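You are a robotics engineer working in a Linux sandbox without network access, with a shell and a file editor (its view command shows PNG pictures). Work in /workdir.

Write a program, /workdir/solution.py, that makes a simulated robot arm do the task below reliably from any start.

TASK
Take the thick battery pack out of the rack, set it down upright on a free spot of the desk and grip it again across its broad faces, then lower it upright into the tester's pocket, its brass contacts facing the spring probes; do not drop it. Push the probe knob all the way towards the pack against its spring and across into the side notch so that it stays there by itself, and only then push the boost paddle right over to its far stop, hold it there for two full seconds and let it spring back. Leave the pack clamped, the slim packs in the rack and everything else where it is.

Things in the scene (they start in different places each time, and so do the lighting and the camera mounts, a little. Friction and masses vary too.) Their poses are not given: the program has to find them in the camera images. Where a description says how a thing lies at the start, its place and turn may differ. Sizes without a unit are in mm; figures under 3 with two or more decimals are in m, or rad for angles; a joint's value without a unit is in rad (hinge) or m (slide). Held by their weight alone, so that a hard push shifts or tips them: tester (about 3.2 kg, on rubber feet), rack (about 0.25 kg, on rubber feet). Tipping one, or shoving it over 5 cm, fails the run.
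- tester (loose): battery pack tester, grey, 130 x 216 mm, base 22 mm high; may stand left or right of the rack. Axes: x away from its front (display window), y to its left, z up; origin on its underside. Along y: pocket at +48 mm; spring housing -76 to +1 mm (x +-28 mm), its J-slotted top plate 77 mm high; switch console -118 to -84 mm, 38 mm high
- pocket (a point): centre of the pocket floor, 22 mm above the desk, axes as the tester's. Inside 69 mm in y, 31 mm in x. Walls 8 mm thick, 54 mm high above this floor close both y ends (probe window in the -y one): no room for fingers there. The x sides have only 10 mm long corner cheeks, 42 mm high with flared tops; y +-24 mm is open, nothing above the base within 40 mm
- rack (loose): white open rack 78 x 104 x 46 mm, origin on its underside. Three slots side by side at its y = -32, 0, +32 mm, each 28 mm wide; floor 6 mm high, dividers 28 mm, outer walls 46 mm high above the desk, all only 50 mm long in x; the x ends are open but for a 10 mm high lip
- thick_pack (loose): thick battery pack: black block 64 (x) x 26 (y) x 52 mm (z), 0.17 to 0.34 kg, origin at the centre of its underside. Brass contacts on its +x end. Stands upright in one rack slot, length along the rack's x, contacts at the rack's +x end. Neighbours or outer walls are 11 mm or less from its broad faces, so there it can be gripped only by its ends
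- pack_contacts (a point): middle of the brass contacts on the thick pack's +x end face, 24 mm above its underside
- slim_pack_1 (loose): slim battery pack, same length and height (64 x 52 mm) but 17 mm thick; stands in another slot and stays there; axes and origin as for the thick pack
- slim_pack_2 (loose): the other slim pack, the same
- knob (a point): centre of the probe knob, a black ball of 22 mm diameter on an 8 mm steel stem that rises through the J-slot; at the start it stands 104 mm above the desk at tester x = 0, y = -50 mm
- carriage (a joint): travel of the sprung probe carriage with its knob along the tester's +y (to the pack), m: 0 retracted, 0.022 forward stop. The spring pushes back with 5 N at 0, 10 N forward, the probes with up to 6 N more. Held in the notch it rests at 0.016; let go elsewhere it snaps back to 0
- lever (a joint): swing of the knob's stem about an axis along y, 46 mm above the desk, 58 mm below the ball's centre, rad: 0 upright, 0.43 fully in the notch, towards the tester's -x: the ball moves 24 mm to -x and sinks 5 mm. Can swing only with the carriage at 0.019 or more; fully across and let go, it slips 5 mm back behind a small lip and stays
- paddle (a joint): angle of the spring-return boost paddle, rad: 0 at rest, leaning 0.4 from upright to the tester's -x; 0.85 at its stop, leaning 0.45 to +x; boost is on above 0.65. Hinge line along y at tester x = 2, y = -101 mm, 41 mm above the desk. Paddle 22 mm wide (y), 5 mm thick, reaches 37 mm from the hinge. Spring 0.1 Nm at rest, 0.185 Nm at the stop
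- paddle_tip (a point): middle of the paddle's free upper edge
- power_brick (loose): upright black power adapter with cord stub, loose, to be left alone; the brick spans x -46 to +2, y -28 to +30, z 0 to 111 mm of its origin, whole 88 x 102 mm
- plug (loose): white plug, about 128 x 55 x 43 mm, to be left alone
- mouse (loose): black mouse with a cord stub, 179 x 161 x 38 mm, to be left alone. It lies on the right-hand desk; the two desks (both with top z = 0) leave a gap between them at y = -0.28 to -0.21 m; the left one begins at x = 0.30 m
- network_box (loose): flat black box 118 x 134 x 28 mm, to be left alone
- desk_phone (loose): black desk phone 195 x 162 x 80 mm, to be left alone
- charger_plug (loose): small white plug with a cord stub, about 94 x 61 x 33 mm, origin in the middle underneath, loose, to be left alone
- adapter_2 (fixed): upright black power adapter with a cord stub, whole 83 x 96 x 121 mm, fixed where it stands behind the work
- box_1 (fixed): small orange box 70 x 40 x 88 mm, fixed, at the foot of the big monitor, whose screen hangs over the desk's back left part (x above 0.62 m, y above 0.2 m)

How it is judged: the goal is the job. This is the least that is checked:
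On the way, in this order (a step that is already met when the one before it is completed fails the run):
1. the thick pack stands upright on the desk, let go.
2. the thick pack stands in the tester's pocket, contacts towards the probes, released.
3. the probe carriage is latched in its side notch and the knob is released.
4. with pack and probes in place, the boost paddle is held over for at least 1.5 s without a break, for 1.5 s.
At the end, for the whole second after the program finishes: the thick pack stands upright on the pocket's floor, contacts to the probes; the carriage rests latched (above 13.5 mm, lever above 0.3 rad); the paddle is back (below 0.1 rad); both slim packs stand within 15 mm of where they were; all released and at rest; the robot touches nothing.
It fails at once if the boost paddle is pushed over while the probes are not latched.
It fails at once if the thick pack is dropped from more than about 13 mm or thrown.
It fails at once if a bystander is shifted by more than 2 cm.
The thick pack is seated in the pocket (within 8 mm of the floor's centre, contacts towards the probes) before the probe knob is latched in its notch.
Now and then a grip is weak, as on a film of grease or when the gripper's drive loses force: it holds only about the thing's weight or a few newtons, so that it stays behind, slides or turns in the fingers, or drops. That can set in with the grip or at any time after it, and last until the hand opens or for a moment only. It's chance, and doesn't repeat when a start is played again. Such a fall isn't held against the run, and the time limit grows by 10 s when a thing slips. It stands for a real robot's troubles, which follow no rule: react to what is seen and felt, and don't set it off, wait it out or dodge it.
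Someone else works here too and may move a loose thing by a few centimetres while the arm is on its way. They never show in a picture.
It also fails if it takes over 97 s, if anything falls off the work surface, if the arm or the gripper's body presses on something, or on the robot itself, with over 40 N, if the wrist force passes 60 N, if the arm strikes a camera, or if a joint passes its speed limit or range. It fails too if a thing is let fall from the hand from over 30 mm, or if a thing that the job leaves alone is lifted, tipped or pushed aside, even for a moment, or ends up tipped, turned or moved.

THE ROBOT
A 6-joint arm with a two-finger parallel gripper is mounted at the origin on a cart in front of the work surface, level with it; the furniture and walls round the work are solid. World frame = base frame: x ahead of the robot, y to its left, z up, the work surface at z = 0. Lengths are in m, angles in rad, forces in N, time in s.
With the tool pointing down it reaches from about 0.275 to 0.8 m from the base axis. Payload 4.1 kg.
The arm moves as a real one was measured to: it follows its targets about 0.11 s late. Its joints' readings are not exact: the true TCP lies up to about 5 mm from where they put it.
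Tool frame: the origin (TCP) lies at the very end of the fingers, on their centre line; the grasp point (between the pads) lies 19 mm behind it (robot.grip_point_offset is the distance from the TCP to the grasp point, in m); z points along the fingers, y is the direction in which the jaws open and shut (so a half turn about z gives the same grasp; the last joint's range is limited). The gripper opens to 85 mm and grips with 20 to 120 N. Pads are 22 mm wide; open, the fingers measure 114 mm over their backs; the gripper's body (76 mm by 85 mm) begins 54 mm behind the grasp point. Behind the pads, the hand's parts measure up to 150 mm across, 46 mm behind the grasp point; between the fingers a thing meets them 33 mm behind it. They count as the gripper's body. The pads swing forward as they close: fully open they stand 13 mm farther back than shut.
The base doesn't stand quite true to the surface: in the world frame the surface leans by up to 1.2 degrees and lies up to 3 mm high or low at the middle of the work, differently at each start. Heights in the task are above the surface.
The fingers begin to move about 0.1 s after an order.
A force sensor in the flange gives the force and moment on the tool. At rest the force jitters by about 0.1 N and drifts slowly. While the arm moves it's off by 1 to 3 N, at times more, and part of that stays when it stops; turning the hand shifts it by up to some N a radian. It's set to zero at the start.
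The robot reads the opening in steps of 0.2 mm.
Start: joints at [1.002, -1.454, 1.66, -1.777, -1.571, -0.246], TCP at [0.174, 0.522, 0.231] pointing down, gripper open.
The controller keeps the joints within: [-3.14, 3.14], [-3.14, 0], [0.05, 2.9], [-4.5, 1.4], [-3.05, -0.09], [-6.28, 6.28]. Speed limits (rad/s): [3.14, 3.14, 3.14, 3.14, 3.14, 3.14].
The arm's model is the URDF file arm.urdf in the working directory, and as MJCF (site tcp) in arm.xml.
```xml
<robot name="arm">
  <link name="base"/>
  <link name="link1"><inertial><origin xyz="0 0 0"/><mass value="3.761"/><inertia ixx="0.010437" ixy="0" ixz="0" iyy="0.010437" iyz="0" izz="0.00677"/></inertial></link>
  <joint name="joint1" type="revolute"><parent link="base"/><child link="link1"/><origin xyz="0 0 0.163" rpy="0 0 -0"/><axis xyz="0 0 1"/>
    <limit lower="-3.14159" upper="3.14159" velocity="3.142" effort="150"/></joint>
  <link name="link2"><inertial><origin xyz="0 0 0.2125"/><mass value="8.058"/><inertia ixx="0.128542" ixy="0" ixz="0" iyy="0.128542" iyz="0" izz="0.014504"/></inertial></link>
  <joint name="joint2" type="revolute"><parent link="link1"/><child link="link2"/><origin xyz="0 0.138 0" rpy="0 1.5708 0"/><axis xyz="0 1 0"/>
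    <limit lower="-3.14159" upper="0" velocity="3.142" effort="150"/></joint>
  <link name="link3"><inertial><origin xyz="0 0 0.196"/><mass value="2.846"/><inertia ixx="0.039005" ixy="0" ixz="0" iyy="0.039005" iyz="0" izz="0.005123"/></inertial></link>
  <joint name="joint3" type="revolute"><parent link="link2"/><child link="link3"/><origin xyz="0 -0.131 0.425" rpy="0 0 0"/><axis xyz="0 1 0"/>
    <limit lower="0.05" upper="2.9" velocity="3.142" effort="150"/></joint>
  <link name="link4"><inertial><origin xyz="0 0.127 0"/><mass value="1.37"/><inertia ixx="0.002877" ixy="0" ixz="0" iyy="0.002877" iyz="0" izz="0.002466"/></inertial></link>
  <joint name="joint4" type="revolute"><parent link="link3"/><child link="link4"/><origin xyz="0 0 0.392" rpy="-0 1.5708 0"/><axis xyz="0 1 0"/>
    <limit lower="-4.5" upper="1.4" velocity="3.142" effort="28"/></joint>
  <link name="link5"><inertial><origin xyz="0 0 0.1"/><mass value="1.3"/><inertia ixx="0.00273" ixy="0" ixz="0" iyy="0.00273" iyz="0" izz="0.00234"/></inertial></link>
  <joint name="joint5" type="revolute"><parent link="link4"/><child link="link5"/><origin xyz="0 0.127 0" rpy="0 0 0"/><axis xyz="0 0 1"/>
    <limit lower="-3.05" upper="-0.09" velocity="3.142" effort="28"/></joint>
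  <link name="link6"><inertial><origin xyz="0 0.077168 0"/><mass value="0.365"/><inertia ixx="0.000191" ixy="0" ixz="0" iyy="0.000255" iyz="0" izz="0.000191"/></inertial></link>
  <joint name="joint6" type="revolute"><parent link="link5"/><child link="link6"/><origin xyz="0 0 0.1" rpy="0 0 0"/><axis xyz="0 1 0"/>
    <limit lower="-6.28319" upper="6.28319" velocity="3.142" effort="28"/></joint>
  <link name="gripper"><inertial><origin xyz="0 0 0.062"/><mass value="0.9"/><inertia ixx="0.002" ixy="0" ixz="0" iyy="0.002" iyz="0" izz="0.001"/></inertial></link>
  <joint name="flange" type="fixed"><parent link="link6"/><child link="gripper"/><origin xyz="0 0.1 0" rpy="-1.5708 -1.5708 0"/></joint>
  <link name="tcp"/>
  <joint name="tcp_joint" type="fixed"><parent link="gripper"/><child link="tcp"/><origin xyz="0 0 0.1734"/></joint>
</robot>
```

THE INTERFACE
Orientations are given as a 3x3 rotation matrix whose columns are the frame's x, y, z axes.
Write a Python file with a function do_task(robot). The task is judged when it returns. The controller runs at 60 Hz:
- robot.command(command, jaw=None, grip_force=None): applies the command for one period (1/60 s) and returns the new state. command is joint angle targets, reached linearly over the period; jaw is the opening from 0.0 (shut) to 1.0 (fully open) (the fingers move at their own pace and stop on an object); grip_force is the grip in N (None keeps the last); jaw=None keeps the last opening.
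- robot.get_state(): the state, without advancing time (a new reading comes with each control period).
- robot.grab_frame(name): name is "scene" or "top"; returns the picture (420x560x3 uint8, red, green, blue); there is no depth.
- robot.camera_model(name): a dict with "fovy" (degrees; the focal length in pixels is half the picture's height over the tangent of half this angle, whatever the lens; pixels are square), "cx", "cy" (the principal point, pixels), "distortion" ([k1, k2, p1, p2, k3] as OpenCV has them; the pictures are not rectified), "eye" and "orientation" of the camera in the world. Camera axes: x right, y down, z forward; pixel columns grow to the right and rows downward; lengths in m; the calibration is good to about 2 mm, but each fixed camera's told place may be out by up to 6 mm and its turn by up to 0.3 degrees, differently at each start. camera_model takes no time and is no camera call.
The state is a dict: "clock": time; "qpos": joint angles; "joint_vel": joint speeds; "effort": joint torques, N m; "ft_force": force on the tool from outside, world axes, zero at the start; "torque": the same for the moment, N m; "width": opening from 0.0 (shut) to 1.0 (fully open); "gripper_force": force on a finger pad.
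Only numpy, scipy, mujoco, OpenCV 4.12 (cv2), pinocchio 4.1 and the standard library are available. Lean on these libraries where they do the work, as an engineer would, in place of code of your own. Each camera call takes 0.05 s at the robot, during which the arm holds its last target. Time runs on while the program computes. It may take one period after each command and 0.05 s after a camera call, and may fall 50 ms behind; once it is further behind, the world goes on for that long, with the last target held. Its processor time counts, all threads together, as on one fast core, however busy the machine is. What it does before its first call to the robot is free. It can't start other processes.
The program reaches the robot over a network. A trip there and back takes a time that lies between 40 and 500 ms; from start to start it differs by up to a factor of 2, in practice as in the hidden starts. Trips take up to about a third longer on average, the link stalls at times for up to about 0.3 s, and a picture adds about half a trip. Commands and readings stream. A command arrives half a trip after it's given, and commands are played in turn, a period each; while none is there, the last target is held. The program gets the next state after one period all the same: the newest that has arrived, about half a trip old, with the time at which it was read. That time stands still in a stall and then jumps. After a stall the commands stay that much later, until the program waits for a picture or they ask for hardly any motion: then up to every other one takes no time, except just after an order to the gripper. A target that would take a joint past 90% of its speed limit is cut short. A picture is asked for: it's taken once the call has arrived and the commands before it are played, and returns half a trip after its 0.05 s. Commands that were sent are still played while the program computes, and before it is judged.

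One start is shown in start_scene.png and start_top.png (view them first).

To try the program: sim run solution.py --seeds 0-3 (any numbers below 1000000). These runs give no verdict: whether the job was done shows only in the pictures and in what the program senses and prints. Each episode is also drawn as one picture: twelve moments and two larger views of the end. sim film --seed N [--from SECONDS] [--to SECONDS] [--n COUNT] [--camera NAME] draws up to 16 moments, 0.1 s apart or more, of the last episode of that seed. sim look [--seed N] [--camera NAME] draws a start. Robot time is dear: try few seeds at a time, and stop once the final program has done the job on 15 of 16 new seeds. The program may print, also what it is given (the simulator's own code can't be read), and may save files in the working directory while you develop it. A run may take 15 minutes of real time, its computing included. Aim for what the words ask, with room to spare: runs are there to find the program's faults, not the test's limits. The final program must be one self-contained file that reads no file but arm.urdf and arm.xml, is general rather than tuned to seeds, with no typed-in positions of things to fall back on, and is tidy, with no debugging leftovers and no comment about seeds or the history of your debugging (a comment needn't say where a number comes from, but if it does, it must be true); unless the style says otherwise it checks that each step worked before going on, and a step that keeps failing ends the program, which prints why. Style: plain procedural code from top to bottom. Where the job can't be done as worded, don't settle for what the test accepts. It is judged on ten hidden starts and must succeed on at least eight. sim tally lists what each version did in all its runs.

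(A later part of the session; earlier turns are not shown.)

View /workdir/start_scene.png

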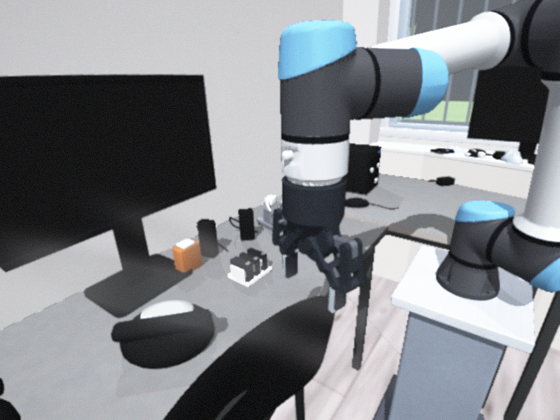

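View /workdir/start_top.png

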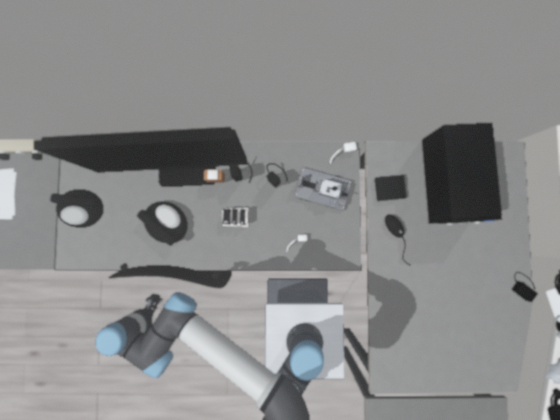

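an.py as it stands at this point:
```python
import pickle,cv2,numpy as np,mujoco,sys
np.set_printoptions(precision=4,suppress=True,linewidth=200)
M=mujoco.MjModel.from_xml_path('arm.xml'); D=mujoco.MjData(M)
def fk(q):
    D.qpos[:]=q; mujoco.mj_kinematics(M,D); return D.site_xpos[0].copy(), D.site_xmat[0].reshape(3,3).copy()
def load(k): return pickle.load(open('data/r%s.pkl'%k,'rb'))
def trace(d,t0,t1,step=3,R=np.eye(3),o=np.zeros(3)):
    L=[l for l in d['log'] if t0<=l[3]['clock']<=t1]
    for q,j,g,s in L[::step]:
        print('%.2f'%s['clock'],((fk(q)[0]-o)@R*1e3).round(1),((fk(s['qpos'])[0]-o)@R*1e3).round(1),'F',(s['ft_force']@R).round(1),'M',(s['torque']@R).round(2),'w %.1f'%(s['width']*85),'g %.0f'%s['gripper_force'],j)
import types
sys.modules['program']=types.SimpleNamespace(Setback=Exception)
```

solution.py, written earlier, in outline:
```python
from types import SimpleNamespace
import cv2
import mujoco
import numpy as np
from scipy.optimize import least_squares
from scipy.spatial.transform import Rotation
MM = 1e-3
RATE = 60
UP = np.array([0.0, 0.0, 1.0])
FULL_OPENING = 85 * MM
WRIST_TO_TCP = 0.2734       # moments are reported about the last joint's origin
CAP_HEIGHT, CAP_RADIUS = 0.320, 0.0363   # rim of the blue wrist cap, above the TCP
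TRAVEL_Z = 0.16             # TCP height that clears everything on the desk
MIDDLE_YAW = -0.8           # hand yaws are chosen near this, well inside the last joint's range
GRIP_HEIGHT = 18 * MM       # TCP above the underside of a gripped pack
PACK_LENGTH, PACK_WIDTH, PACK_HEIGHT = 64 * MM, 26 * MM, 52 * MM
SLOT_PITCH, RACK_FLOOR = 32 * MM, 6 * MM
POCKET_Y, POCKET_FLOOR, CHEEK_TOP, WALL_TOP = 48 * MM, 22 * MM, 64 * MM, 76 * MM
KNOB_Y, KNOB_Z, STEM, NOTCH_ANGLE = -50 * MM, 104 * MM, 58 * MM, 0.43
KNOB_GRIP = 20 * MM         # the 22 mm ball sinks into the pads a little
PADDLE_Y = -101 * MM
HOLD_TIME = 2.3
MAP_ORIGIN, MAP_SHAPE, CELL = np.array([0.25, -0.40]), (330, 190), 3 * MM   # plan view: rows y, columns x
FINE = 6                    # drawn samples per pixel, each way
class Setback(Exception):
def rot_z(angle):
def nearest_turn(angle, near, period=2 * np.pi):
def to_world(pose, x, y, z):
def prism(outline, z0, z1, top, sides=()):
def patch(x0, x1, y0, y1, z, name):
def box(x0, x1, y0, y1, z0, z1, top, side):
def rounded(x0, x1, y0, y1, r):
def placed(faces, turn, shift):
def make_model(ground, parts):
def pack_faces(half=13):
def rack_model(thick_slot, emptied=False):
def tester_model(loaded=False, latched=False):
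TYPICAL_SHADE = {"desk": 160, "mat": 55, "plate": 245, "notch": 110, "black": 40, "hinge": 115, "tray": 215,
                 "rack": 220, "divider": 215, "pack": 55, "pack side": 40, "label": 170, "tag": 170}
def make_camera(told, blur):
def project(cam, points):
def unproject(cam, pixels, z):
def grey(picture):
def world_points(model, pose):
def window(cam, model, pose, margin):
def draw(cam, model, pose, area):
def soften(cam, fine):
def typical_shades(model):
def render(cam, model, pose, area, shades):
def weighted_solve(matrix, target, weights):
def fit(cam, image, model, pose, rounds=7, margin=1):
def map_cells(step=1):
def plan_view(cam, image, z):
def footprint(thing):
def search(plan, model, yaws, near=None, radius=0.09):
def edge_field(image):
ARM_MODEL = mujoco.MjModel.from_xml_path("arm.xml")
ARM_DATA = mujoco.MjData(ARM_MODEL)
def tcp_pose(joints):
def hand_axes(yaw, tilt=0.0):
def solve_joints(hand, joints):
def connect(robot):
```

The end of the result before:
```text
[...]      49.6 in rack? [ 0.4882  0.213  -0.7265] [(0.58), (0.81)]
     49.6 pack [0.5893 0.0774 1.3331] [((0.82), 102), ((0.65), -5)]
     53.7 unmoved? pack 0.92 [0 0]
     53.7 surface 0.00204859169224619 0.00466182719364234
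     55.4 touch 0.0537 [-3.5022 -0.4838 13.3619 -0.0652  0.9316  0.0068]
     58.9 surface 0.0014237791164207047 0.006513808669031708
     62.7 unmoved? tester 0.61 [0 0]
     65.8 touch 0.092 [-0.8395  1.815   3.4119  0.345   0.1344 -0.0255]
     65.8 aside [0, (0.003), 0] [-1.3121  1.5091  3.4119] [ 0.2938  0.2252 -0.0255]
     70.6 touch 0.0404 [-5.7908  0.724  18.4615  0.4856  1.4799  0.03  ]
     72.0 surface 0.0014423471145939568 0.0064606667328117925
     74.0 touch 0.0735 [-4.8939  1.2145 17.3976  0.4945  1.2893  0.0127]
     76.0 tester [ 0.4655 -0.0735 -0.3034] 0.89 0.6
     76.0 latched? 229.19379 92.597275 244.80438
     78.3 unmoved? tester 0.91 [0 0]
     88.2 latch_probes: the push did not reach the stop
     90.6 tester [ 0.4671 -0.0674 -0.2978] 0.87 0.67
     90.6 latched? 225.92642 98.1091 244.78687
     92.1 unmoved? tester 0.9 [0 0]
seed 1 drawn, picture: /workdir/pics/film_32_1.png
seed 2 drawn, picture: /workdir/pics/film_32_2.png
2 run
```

```bash
cd /workdir; ls -t data | head -3; cat > t6.py <<'E'
import solution as S
from an import *
d=load(67647); R=S.rot_z(.3216); o=np.array([.531,.3464,0])
trace(d,50.6,57.9,6,R,o); print(); trace(d,63.5,72,8,R,o)
E
python t6.py | cut -c1-130
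```

```bash
cd /workdir; sim film --seed 2 --from 16 --to 90 --n 4 --camera top; cat > part.py <<'E'
E
python - <<'E'
import pickle,numpy as np
for i in range(4):
    d=pickle.load(open('/workdir/data/s%02d.pkl'%i,'rb')); print(i,int(abs(d['cams']['top']['eye'][0])*1e7)%100000)
E
```

```text
r67647.pkl
r43397.pkl
s23.pkl
50.61 [  0.  -24.6  95.1] [  0.4 -27.1  95.4] F [ -4.9 -15.1   4.9] M [-4.06  0.05 -0.02] w 19.6 g 30 0.0
50.71 [  0.  -24.2  95.1] [  0.4 -26.7  95.4] F [ -5.4 -14.9   4.4] M [-4.12  0.05 -0.01] w 19.7 g 30 0.0
50.81 [  0.  -23.9  95.1] [  0.4 -26.4  95.4] F [ -4.9 -15.    4.6] M [-4.17  0.05 -0.01] w 19.7 g 30 0.0
50.91 [  0.  -23.5  95.1] [  0.5 -26.1  95.5] F [ -4.9 -15.1   4.6] M [-4.22  0.04 -0.  ] w 19.7 g 30 0.0
51.01 [  0.  -23.2  95.1] [  0.5 -25.8  95.5] F [ -4.9 -15.3   4.3] M [-4.28  0.04 -0.01] w 19.7 g 30 0.0
51.11 [  0.  -22.8  95.1] [  0.5 -25.4  95.5] F [ -5.1 -15.5   4.4] M [-4.34  0.05 -0.01] w 19.7 g 30 0.0
51.21 [  0.  -22.5  95.1] [  0.5 -25.1  95.5] F [ -5.3 -15.6   4.1] M [-4.39  0.06 -0.  ] w 19.7 g 30 0.0
51.31 [  0.  -22.1  95.1] [  0.4 -24.8  95.4] F [ -5.2 -16.8   4.3] M [-4.71  0.05 -0.01] w 19.7 g 30 0.0
51.41 [  0.  -22.3  95.1] [  0.5 -24.7  95.5] F [ -4.9 -18.2   4.1] M [-5.08  0.06 -0.01] w 19.7 g 30 0.0
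51.51 [  0.  -23.4  95.1] [  0.5 -24.6  95.5] F [ -5.2 -19.1   4.5] M [-5.31  0.07 -0.  ] w 19.7 g 30 0.0
51.61 [  0.  -23.4  95.1] [  0.5 -24.9  95.5] F [ -4.9 -15.8   3.9] M [-4.48  0.04 -0.  ] w 19.6 g 30 0.0
51.71 [  0.  -23.4  95.1] [  0.5 -25.2  95.4] F [ -4.9 -15.    4.2] M [-4.21  0.03 -0.01] w 19.6 g 30 0.0
51.81 [  0.  -23.4  95.1] [  0.5 -25.3  95.4] F [ -4.8 -14.4   3.9] M [-4.2   0.03 -0.01] w 19.6 g 30 0.0
51.91 [  0.  -23.4  95.1] [  0.5 -25.3  95.4] F [ -5.  -14.5   4. ] M [-4.2   0.02 -0.01] w 19.6 g 30 0.0
52.01 [  0.  -23.4  95.1] [  0.5 -25.3  95.4] F [ -5.2 -14.8   4.2] M [-4.2   0.03 -0.01] w 19.6 g 30 0.0
52.11 [  0.  -23.4  95.1] [  0.4 -25.3  95.4] F [ -5.  -14.9   3.7] M [-4.19  0.03 -0.  ] w 19.6 g 30 0.0
52.21 [  0.  -23.4  95.1] [  0.5 -25.3  95.4] F [ -4.9 -14.6   4. ] M [-4.2   0.04 -0.01] w 19.6 g 30 0.0
52.31 [  0.  -23.4  95.1] [  0.5 -25.4  95.4] F [ -5.1 -14.6   4.1] M [-4.2   0.03 -0.  ] w 19.6 g 30 0.0
52.41 [  0.  -23.4  95.1] [  0.4 -25.4  95.4] F [ -5.2 -14.6   3.7] M [-4.2   0.04 -0.01] w 19.6 g 30 0.0
52.51 [  0.  -23.4  95.1] [  0.4 -25.3  95.4] F [ -5.5 -14.6   4. ] M [-4.2   0.03 -0.01] w 19.6 g 30 0.0
52.61 [  0.  -23.4  95.1] [  0.4 -25.3  95.4] F [ -5.1 -14.8   4.2] M [-4.2   0.04  0.  ] w 19.6 g 30 0.0
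52.71 [  0.  -23.4  95.1] [  0.5 -25.4  95.5] F [ -5.4 -14.6   4.1] M [-4.2   0.03 -0.  ] w 19.6 g 30 0.0
52.81 [  0.  -23.4  95.1] [  0.5 -25.4  95.5] F [ -5.  -14.8   4.1] M [-4.2   0.04 -0.01] w 19.6 g 30 0.0
52.91 [  0.  -23.4  95.1] [  0.4 -25.3  95.4] F [ -4.9 -14.6   4. ] M [-4.2   0.04 -0.01] w 19.6 g 30 0.0
53.01 [  0.  -23.4  95.1] [  0.4 -25.3  95.4] F [ -5.3 -14.7   4.4] M [-4.2   0.04 -0.  ] w 19.6 g 30 0.0
53.11 [  0.  -23.4  95.1] [  0.5 -25.4  95.5] F [ -4.8 -14.8   4.2] M [-4.19  0.04 -0.  ] w 19.6 g 30 0.0
53.21 [ -0.9 -23.4  95. ] [  0.5 -25.3  95.5] F [ -5.1 -14.4   4. ] M [-4.2   0.03 -0.  ] w 19.6 g 30 0.0
53.31 [ -2.6 -23.4  95. ] [  0.3 -25.4  95.4] F [ -4.6 -14.4   4.3] M [-4.2  -0.01 -0.01] w 19.6 g 30 0.0
53.41 [ -4.3 -23.4  94.9] [ -0.8 -25.3  95.4] F [ -4.9 -15.    4.3] M [-4.21 -0.08 -0.  ] w 19.6 g 30 0.0
53.51 [ -6.1 -23.4  94.7] [ -2.5 -25.3  95.4] F [ -4.5 -14.4   3.6] M [-4.21 -0.19 -0.  ] w 19.6 g 30 0.0
53.61 [ -7.8 -23.4  94.5] [ -4.1 -25.3  95.3] F [ -4.  -14.4   4.3] M [-4.21 -0.31  0.  ] w 19.6 g 30 0.0
53.71 [ -9.5 -23.4  94.3] [ -5.8 -25.3  95.2] F [ -3.4 -14.1   4.3] M [-4.21 -0.42 -0.01] w 19.6 g 30 0.0
53.81 [-11.2 -23.4  94. ] [ -7.5 -25.3  95. ] F [ -3.6 -14.5   4. ] M [-4.21 -0.55 -0.01] w 19.6 g 30 0.0
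53.91 [-12.9 -23.4  93.6] [ -9.2 -25.3  94.7] F [ -3.4 -14.8   5.3] M [-4.14 -0.59  0.  ] w 19.6 g 30 0.0
54.01 [-14.6 -23.4  93.2] [-10.8 -25.3  94.5] F [ -3.  -14.3   5.5] M [-4.12 -0.66  0.01] w 19.6 g 30 0.0
54.11 [-16.3 -23.4  92.7] [-12.5 -25.3  94.1] F [ -3.3 -14.9   4.8] M [-4.   -0.61 -0.01] w 19.6 g 30 0.0
54.21 [-18.  -23.4  92.2] [-14.2 -25.3  93.7] F [ -3.2 -14.    5.1] M [-3.95 -0.54 -0.09] w 19.6 g 30 0.0
54.31 [-19.6 -23.4  91.6] [-15.9 -25.3  93.2] F [ -3.6 -14.3   5.2] M [-3.95 -0.49 -0.02] w 19.6 g 30 0.0
54.41 [-21.2 -23.4  91. ] [-17.6 -25.2  92.7] F [ -3.6 -14.6   5.4] M [-3.99 -0.46 -0.  ] w 19.6 g 30 0.0
54.51 [-22.3 -23.4  90.6] [-19.2 -25.2  92.1] F [ -4.1 -14.1   5.9] M [-3.95 -0.37 -0.1 ] w 19.6 g 30 0.0
54.61 [-22.7 -23.4  90.4] [-20.8 -25.2  91.5] F [ -4.7 -14.6   5.9] M [-4.02 -0.35 -0.01] w 19.6 g 30 0.0
54.71 [-23.1 -23.4  90.2] [-21.6 -25.2  91.2] F [ -4.3 -14.5   5.6] M [-3.93 -0.29 -0.1 ] w 19.6 g 30 0.0
54.81 [-23.5 -23.4  90.1] [-22.1 -25.2  91. ] F [ -4.3 -14.5   5.7] M [-3.99 -0.26 -0.01] w 19.6 g 30 0.0
54.91 [-24.  -23.4  89.9] [-22.5 -25.2  90.9] F [ -4.  -14.5   6.1] M [-4.01 -0.26 -0.  ] w 19.6 g 30 0.0
55.01 [-24.4 -23.4  89.7] [-22.9 -25.2  90.7] F [ -4.  -14.3   6. ] M [-3.99 -0.29 -0.  ] w 19.6 g 30 0.0
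55.11 [-24.8 -23.4  89.5] [-23.3 -25.2  90.5] F [ -4.3 -14.    5.7] M [-3.91 -0.22 -0.06] w 19.6 g 30 0.0
55.21 [-25.2 -23.4  89.3] [-23.8 -25.2  90.3] F [ -4.9 -14.2   5.9] M [-4.01 -0.14 -0.01] w 19.6 g 30 0.0
55.31 [-25.6 -23.4  89.1] [-24.2 -25.2  90.1] F [ -4.6 -13.9   6.2] M [-4.   -0.16 -0.01] w 19.6 g 30 0.0
55.41 [-26.1 -23.4  88.9] [-24.6 -25.2  89.9] F [ -4.9 -14.1   7. ] M [-4.01 -0.16 -0.01] w 19.6 g 30 0.0
55.51 [-26.5 -23.4  88.7] [-25.  -25.2  89.7] F [ -4.6 -14.2   6.4] M [-4.01 -0.17 -0.02] w 19.6 g 30 0.0
55.61 [-26.9 -23.4  88.4] [-25.4 -25.2  89.5] F [ -5.1 -14.2   6.8] M [-4.04 -0.16 -0.03] w 19.7 g 30 0.0
55.71 [-27.3 -23.4  88.2] [-25.9 -25.2  89.3] F [ -3.9 -14.1   6.5] M [-3.93 -0.28 -0.08] w 19.6 g 30 0.0
55.81 [-27.7 -23.4  88. ] [-26.1 -25.2  89.2] F [ -2.4 -14.    6.6] M [-3.9  -0.78 -0.08] w 19.6 g 30 0.0
55.91 [-27.8 -23.4  88. ] [-26.3 -25.2  89.1] F [ -0.5 -13.8   6.7] M [-3.89 -1.26 -0.08] w 19.6 g 30 0.0
56.01 [-27.6 -23.4  88. ] [-26.5 -25.2  89. ] F [  0.9 -14.    6.6] M [-3.87 -1.6  -0.08] w 19.6 g 30 0.0
56.11 [-27.1 -23.4  88. ] [-26.5 -25.2  89. ] F [  1.  -14.1   6.8] M [-3.87 -1.6  -0.08] w 19.6 g 30 0.0
56.21 [-27.1 -23.8  88. ] [-26.3 -25.2  89. ] F [ -1.7 -14.1   9.1] M [-3.92 -0.93 -0.09] w 19.7 g 30 0.0
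56.31 [-27.1 -24.4  88. ] [-26.1 -25.4  89. ] F [ -3.6 -13.6  10. ] M [-3.87 -0.47 -0.08] w 19.7 g 30 0.0
56.41 [-27.1 -25.   88. ] [-26.1 -25.7  89. ] F [ -3.7 -13.5  10. ] M [-3.79 -0.43 -0.08] w 19.7 g 30 0.0
56.51 [-27.1 -25.6  88. ] [-26.1 -26.2  89. ] F [ -3.8 -13.3   9.9] M [-3.71 -0.43 -0.08] w 19.7 g 30 0.0
56.61 [-27.1 -26.2  88. ] [-26.1 -26.8  89. ] F [ -3.5 -13.3   9.7] M [-3.61 -0.44 -0.08] w 19.7 g 30 0.0
56.71 [-27.1 -26.8  88. ] [-26.1 -27.4  89. ] F [ -3.3 -12.8   9.5] M [-3.5  -0.44 -0.08] w 19.6 g 30 0.0
56.81 [-27.1 -27.4  88. ] [-26.1 -27.9  89.1] F [ -3.6 -12.   10.3] M [-3.41 -0.44 -0.08] w 19.6 g 30 0.0
56.91 [-27.1 -28.   88. ] [-26.1 -28.5  89. ] F [ -3.7 -11.9   9.9] M [-3.32 -0.45 -0.08] w 19.6 g 30 0.0
57.01 [-27.1 -28.6  88. ] [-26.1 -29.   89. ] F [ -4.2 -11.4   9.9] M [-3.21 -0.45 -0.07] w 19.6 g 30 0.0
57.11 [-27.1 -29.2  88. ] [-26.1 -29.6  89. ] F [ -3.8 -11.    9.9] M [-3.11 -0.45 -0.07] w 19.6 g 30 0.0
57.21 [-27.1 -29.8  88. ] [-26.1 -30.1  89. ] F [ -3.9 -10.2   9.5] M [-3.02 -0.46 -0.07] w 19.6 g 30 0.0
57.31 [-27.1 -30.4  88. ] [-26.1 -30.7  89. ] F [ -3.7 -10.2   9.3] M [-2.91 -0.45 -0.07] w 19.6 g 30 0.0
57.41 [-27.1 -31.   88. ] [-26.1 -31.3  89. ] F [ -3.9 -10.    9.8] M [-2.82 -0.47 -0.06] w 19.6 g 30 0.0
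57.51 [-27.1 -31.6  88. ] [-26.1 -31.8  89. ] F [-3.5 -8.   9.6] M [-2.33 -0.49 -0.05] w 19.6 g 30 0.0
57.61 [-27.1 -32.2  88. ] [-26.2 -32.   89. ] F [-3.4 -4.8  9.5] M [-1.51 -0.57 -0.03] w 19.6 g 30 0.0
57.71 [-27.1 -32.6  88. ] [-26.2 -32.3  89. ] F [-2.5 -1.6  9.2] M [-0.69 -0.66 -0.02] w 19.6 g 30 0.5647058823529412
57.81 [-27.1 -32.6  88. ] [-26.2 -32.5  89. ] F [-1.9  1.1  8.9] M [ 0.08 -0.75 -0.01] w 19.6 g 30 0.5647058823529412

63.50 [ -35.3 -100.7   68.7] [ -35.4 -100.6   68.7] F [-5.2  0.8  0.3] M [-0.    0.02 -0.01] w 0.0 g 0 0.0
63.63 [ -32.9 -100.7   68.7] [ -35.3 -100.7   68.7] F [-4.8  0.5  0.3] M [ 0.01  0.04 -0.01] w 0.0 g 0 0.0
63.77 [ -30.6 -100.7   68.7] [ -33.7 -100.6   68.7] F [-5.1  0.5  0.2] M [-0.01  0.03 -0.01] w 0.0 g 0 0.0
63.90 [ -28.2 -100.7   68.7] [ -31.4 -100.7   68.7] F [-4.5  1.2  0.3] M [ 0.    0.02 -0.01] w 0.0 g 0 0.0
64.03 [ -25.8 -100.7   68.7] [ -29.  -100.7   68.7] F [-4.9  0.7 -0.3] M [ 0.    0.02 -0.02] w 0.0 g 0 0.0
64.17 [ -23.4 -100.7   68.7] [ -26.6 -100.7   68.7] F [-5.8  1.3  0.1] M [-0.    0.03 -0.01] w 0.0 g 0 0.0
64.30 [ -21.  -100.7   68.7] [ -24.4 -100.7   68.8] F [-11.5   0.3   7.2] M [-0.07  1.58 -0.03] w -0.0 g 3 0.0
64.43 [ -18.6 -100.7   68.7] [ -22.  -100.7   68.9] F [-10.8   0.4   5.8] M [-0.06  1.33 -0.03] w 0.0 g 3 0.0
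64.57 [ -16.2 -100.8   68.7] [ -19.6 -100.8   68.9] F [-10.8  -0.    5.1] M [-0.06  1.23 -0.03] w 0.0 g 2 0.0
64.70 [ -13.8 -100.8   68.7] [ -17.2 -100.8   68.9] F [-9.8  0.8  4.8] M [-0.07  1.16 -0.02] w 0.0 g 2 0.0
64.83 [ -11.4 -100.8   68.7] [ -14.8 -100.8   68.9] F [-9.4  1.4  5.4] M [-0.08  1.12 -0.02] w 0.0 g 2 0.0
64.97 [  -9.  -100.8   68.7] [ -12.4 -100.8   68.9] F [-9.4  0.5  5. ] M [-0.13  1.21 -0.04] w 0.0 g 2 0.0
65.10 [  -6.6 -100.8   68.7] [ -10.  -100.8   68.9] F [-10.1  -0.2   5.6] M [-0.13  1.35 -0.02] w 0.0 g 3 0.0
65.23 [  -6.3 -100.8   68.7] [  -7.7 -100.8   68.9] F [-10.    0.2   4.4] M [-0.15  1.34 -0.02] w 0.0 g 3 0.0
65.37 [  -6.3 -100.8   68.7] [  -6.7 -100.9   68.8] F [-9.9  0.1  4.3] M [-0.15  1.34 -0.01] w 0.0 g 3 0.0
65.50 [  -5.9 -100.8   68.7] [  -6.6 -100.8   68.8] F [-10.1   0.1   4.4] M [-0.16  1.34 -0.02] w 0.0 g 3 0.0
65.63 [  -5.4 -100.8   68.7] [  -6.3 -100.8   68.8] F [-10.2   0.1   3.9] M [-0.16  1.36 -0.02] w 0.0 g 3 0.0
65.77 [  -4.9 -100.8   68.7] [  -5.8 -100.9   68.7] F [-10.6   0.6   4. ] M [-0.17  1.38 -0.02] w 0.0 g 3 0.0
65.90 [  -4.5 -100.8   68.7] [  -5.4 -100.9   68.7] F [-10.4   0.    3.2] M [-0.17  1.4  -0.02] w 0.0 g 3 0.0
66.03 [  -4.  -100.8   68.7] [  -4.9 -100.9   68.7] F [-10.7  -0.1   2.7] M [-0.19  1.43 -0.02] w 0.0 g 3 0.0
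66.17 [  -3.5 -100.8   68.7] [  -4.5 -100.9   68.6] F [-11.   -0.2   2.4] M [-0.19  1.45 -0.03] w 0.0 g 3 0.0
66.30 [  -3.1 -100.8   68.7] [  -4.1 -100.9   68.6] F [-10.6   0.1   2.5] M [-0.19  1.48 -0.02] w 0.0 g 3 0.0
66.43 [  -2.6 -100.8   68.7] [  -3.7 -100.9   68.5] F [-10.8   0.    2. ] M [-0.2   1.52 -0.02] w 0.0 g 3 0.0
66.57 [  -2.1 -100.8   68.7] [  -3.2 -100.8   68.5] F [-11.4   0.    1.8] M [-0.21  1.56 -0.02] w 0.0 g 3 0.0
66.70 [  -1.7 -100.8   68.7] [  -2.8 -100.9   68.4] F [-11.3   0.2   0.7] M [-0.21  1.61 -0.02] w 0.0 g 3 0.0
66.83 [  -1.2 -100.8   68.7] [  -2.4 -100.9   68.4] F [-11.3   0.3   0.2] M [-0.22  1.66 -0.02] w 0.0 g 3 0.0
66.97 [  -0.8 -100.8   68.7] [  -2.  -100.9   68.3] F [-12.    0.3  -0.3] M [-0.24  1.72 -0.02] w 0.0 g 3 0.0
67.10 [  -0.3 -100.8   68.7] [  -1.6 -100.9   68.3] F [-12.2  -0.1  -0.3] M [-0.24  1.79 -0.03] w 0.0 g 3 0.0
67.23 [   0.2 -100.8   68.7] [  -1.2 -100.8   68.1] F [-11.8  -0.   -0.7] M [-0.25  1.86 -0.03] w 0.0 g 3 0.0
67.37 [   0.6 -100.8   68.7] [  -0.8 -100.8   68.1] F [-12.4  -0.5  -1.8] M [-0.27  1.93 -0.03] w 0.0 g 3 0.0
67.50 [   1.1 -100.8   68.7] [  -0.4 -100.9   68. ] F [-12.7  -0.4  -2.2] M [-0.27  2.01 -0.03] w 0.0 g 3 0.0
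67.63 [   1.6 -100.8   68.7] [   0.  -100.9   67.9] F [-13.1  -0.1  -2.8] M [-0.28  2.1  -0.03] w 0.0 g 3 0.0
67.77 [   2.  -100.8   68.7] [   0.4 -100.9   67.9] F [-13.2   0.1  -2.9] M [-0.27  2.17 -0.03] w 0.0 g 3 0.0
67.90 [   2.5 -100.8   68.7] [   0.9 -100.9   67.9] F [-13.2   0.1  -2.9] M [-0.24  2.19 -0.03] w 0.0 g 3 0.0
68.03 [   3.  -100.8   68.7] [   1.3 -100.8   67.8] F [-13.    0.2  -2.7] M [-0.2   2.21 -0.02] w 0.0 g 3 0.0
68.17 [   3.1 -100.8   68.7] [   1.6 -100.8   67.8] F [-16.5  -0.2  -1.3] M [-0.25  3.15 -0.03] w 0.0 g 5 0.0
68.30 [   2.9 -100.8   68.7] [   1.9 -100.8   67.8] F [-15.6  -0.   -2. ] M [-0.2   2.87 -0.02] w 0.0 g 4 0.0
68.43 [   2.9 -100.8   68.7] [   1.8 -100.8   67.8] F [-14.4   0.1  -2.4] M [-0.2   2.53 -0.02] w 0.0 g 4 0.0
68.57 [   2.9 -100.8   68.7] [   1.8 -100.8   67.8] F [-14.1   0.2  -2.4] M [-0.2   2.45 -0.03] w 0.0 g 3 0.0
68.70 [   2.9 -100.8   68.7] [   1.8 -100.8   67.8] F [-14.3   0.1  -2.7] M [-0.21  2.46 -0.02] w 0.0 g 3 0.0
68.83 [   2.9 -100.8   68.7] [   1.8 -100.8   67.9] F [-13.9   0.1  -2.7] M [-0.21  2.46 -0.02] w 0.0 g 3 0.0
68.97 [   2.9 -100.8   68.7] [   1.8 -100.8   67.8] F [-13.9   0.   -2.3] M [-0.21  2.46 -0.03] w 0.0 g 3 0.0
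69.10 [   2.9 -100.8   68.7] [   1.8 -100.8   67.8] F [-14.3  -0.3  -2.7] M [-0.21  2.46 -0.03] w 0.0 g 3 0.0
69.23 [   2.9 -100.8   68.7] [   1.8 -100.8   67.8] F [-13.7   0.1  -2.6] M [-0.22  2.46 -0.03] w 0.0 g 3 0.0
69.37 [   2.9 -100.8   68.7] [   1.8 -100.8   67.8] F [-14.2  -0.1  -2.8] M [-0.2   2.46 -0.02] w 0.0 g 3 0.0
69.50 [   2.9 -100.8   68.7] [   1.8 -100.8   67.8] F [-14.1   0.3  -2.4] M [-0.21  2.46 -0.02] w 0.0 g 3 0.0
69.63 [   2.9 -100.8   68.7] [   1.8 -100.8   67.8] F [-14.1   0.1  -2.4] M [-0.21  2.46 -0.02] w 0.0 g 3 0.0
69.77 [   2.9 -100.8   68.7] [   1.8 -100.8   67.8] F [-14.2   0.6  -2.6] M [-0.21  2.46 -0.03] w 0.0 g 3 0.0
69.90 [   2.9 -100.8   68.7] [   1.8 -100.8   67.8] F [-14.    0.2  -2.5] M [-0.21  2.46 -0.03] w 0.0 g 3 0.0
70.03 [   2.9 -100.8   68.7] [   1.8 -100.8   67.8] F [-13.9  -0.   -2.6] M [-0.2   2.46 -0.02] w 0.0 g 3 0.0
70.17 [   2.9 -100.8   68.7] [   1.8 -100.8   67.8] F [-14.1  -0.   -2.6] M [-0.21  2.46 -0.03] w 0.0 g 3 0.0
70.30 [   2.9 -100.8   68.7] [   1.8 -100.8   67.8] F [-14.1  -0.2  -2.5] M [-0.2   2.46 -0.03] w 0.0 g 3 0.0
70.43 [   2.9 -100.8   68.7] [   1.8 -100.8   67.8] F [-13.9  -0.1  -2.6] M [-0.2   2.46 -0.02] w 0.0 g 3 0.0
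70.57 [   2.9 -100.8   68.7] [   1.8 -100.8   67.8] F [-14.3   0.1  -2.5] M [-0.21  2.46 -0.03] w 0.0 g 3 0.0
70.70 [   2.7 -100.8   68.7] [   1.8 -100.8   67.8] F [-14.1  -0.1  -2.9] M [-0.21  2.46 -0.03] w 0.0 g 3 0.0
70.83 [   0.8 -100.8   68.7] [   1.8 -100.8   67.9] F [-12.9   0.3  -3. ] M [-0.2   2.18 -0.02] w 0.0 g 3 0.0
70.97 [  -3.8 -100.8   68.7] [   0.7 -100.9   68.1] F [-11.9  -0.3  -0.6] M [-0.23  1.83 -0.02] w 0.0 g 3 0.0
71.10 [ -10.7 -100.8   68.7] [  -2.5 -100.9   68.5] F [-10.   -0.5   4.1] M [-0.15  1.3  -0.03] w -0.0 g 3 0.0
71.23 [ -18.7 -100.7   68.7] [  -8.3 -100.8   69. ] F [-9.6 -0.1  6. ] M [-0.08  1.18 -0.02] w -0.0 g 3 0.0
71.37 [ -26.2 -100.7   68.7] [ -16.1 -100.8   68.7] F [-8.5  0.4 -0.5] M [-0.02  0.86 -0.02] w 0.0 g 2 0.0
71.50 [ -31.8 -100.7   68.7] [ -24.  -100.7   68.4] F [-6.6  1.3 -2. ] M [ 0.03  0.6  -0.  ] w 0.0 g 1 0.0
71.63 [ -34.7 -100.7   68.7] [ -29.9 -100.7   68.7] F [-3.9  0.9  0.8] M [ 0.    0.04 -0.01] w 0.0 g 0 0.0
71.77 [ -35.3 -100.7   68.7] [ -33.7 -100.7   68.7] F [-4.8  0.5  0.7] M [-0.    0.04 -0.01] w 0.0 g 0 0.0
71.90 [ -35.3 -100.7   76. ] [ -35.1 -100.7   68.7] F [-4.7  0.7  0.5] M [-0.01  0.03 -0.01] w 0.0 g 0 0.0
```

```text
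picture: /workdir/pics/part_0_2.png
0 67647
1 43397
2 48876
3 69957
```

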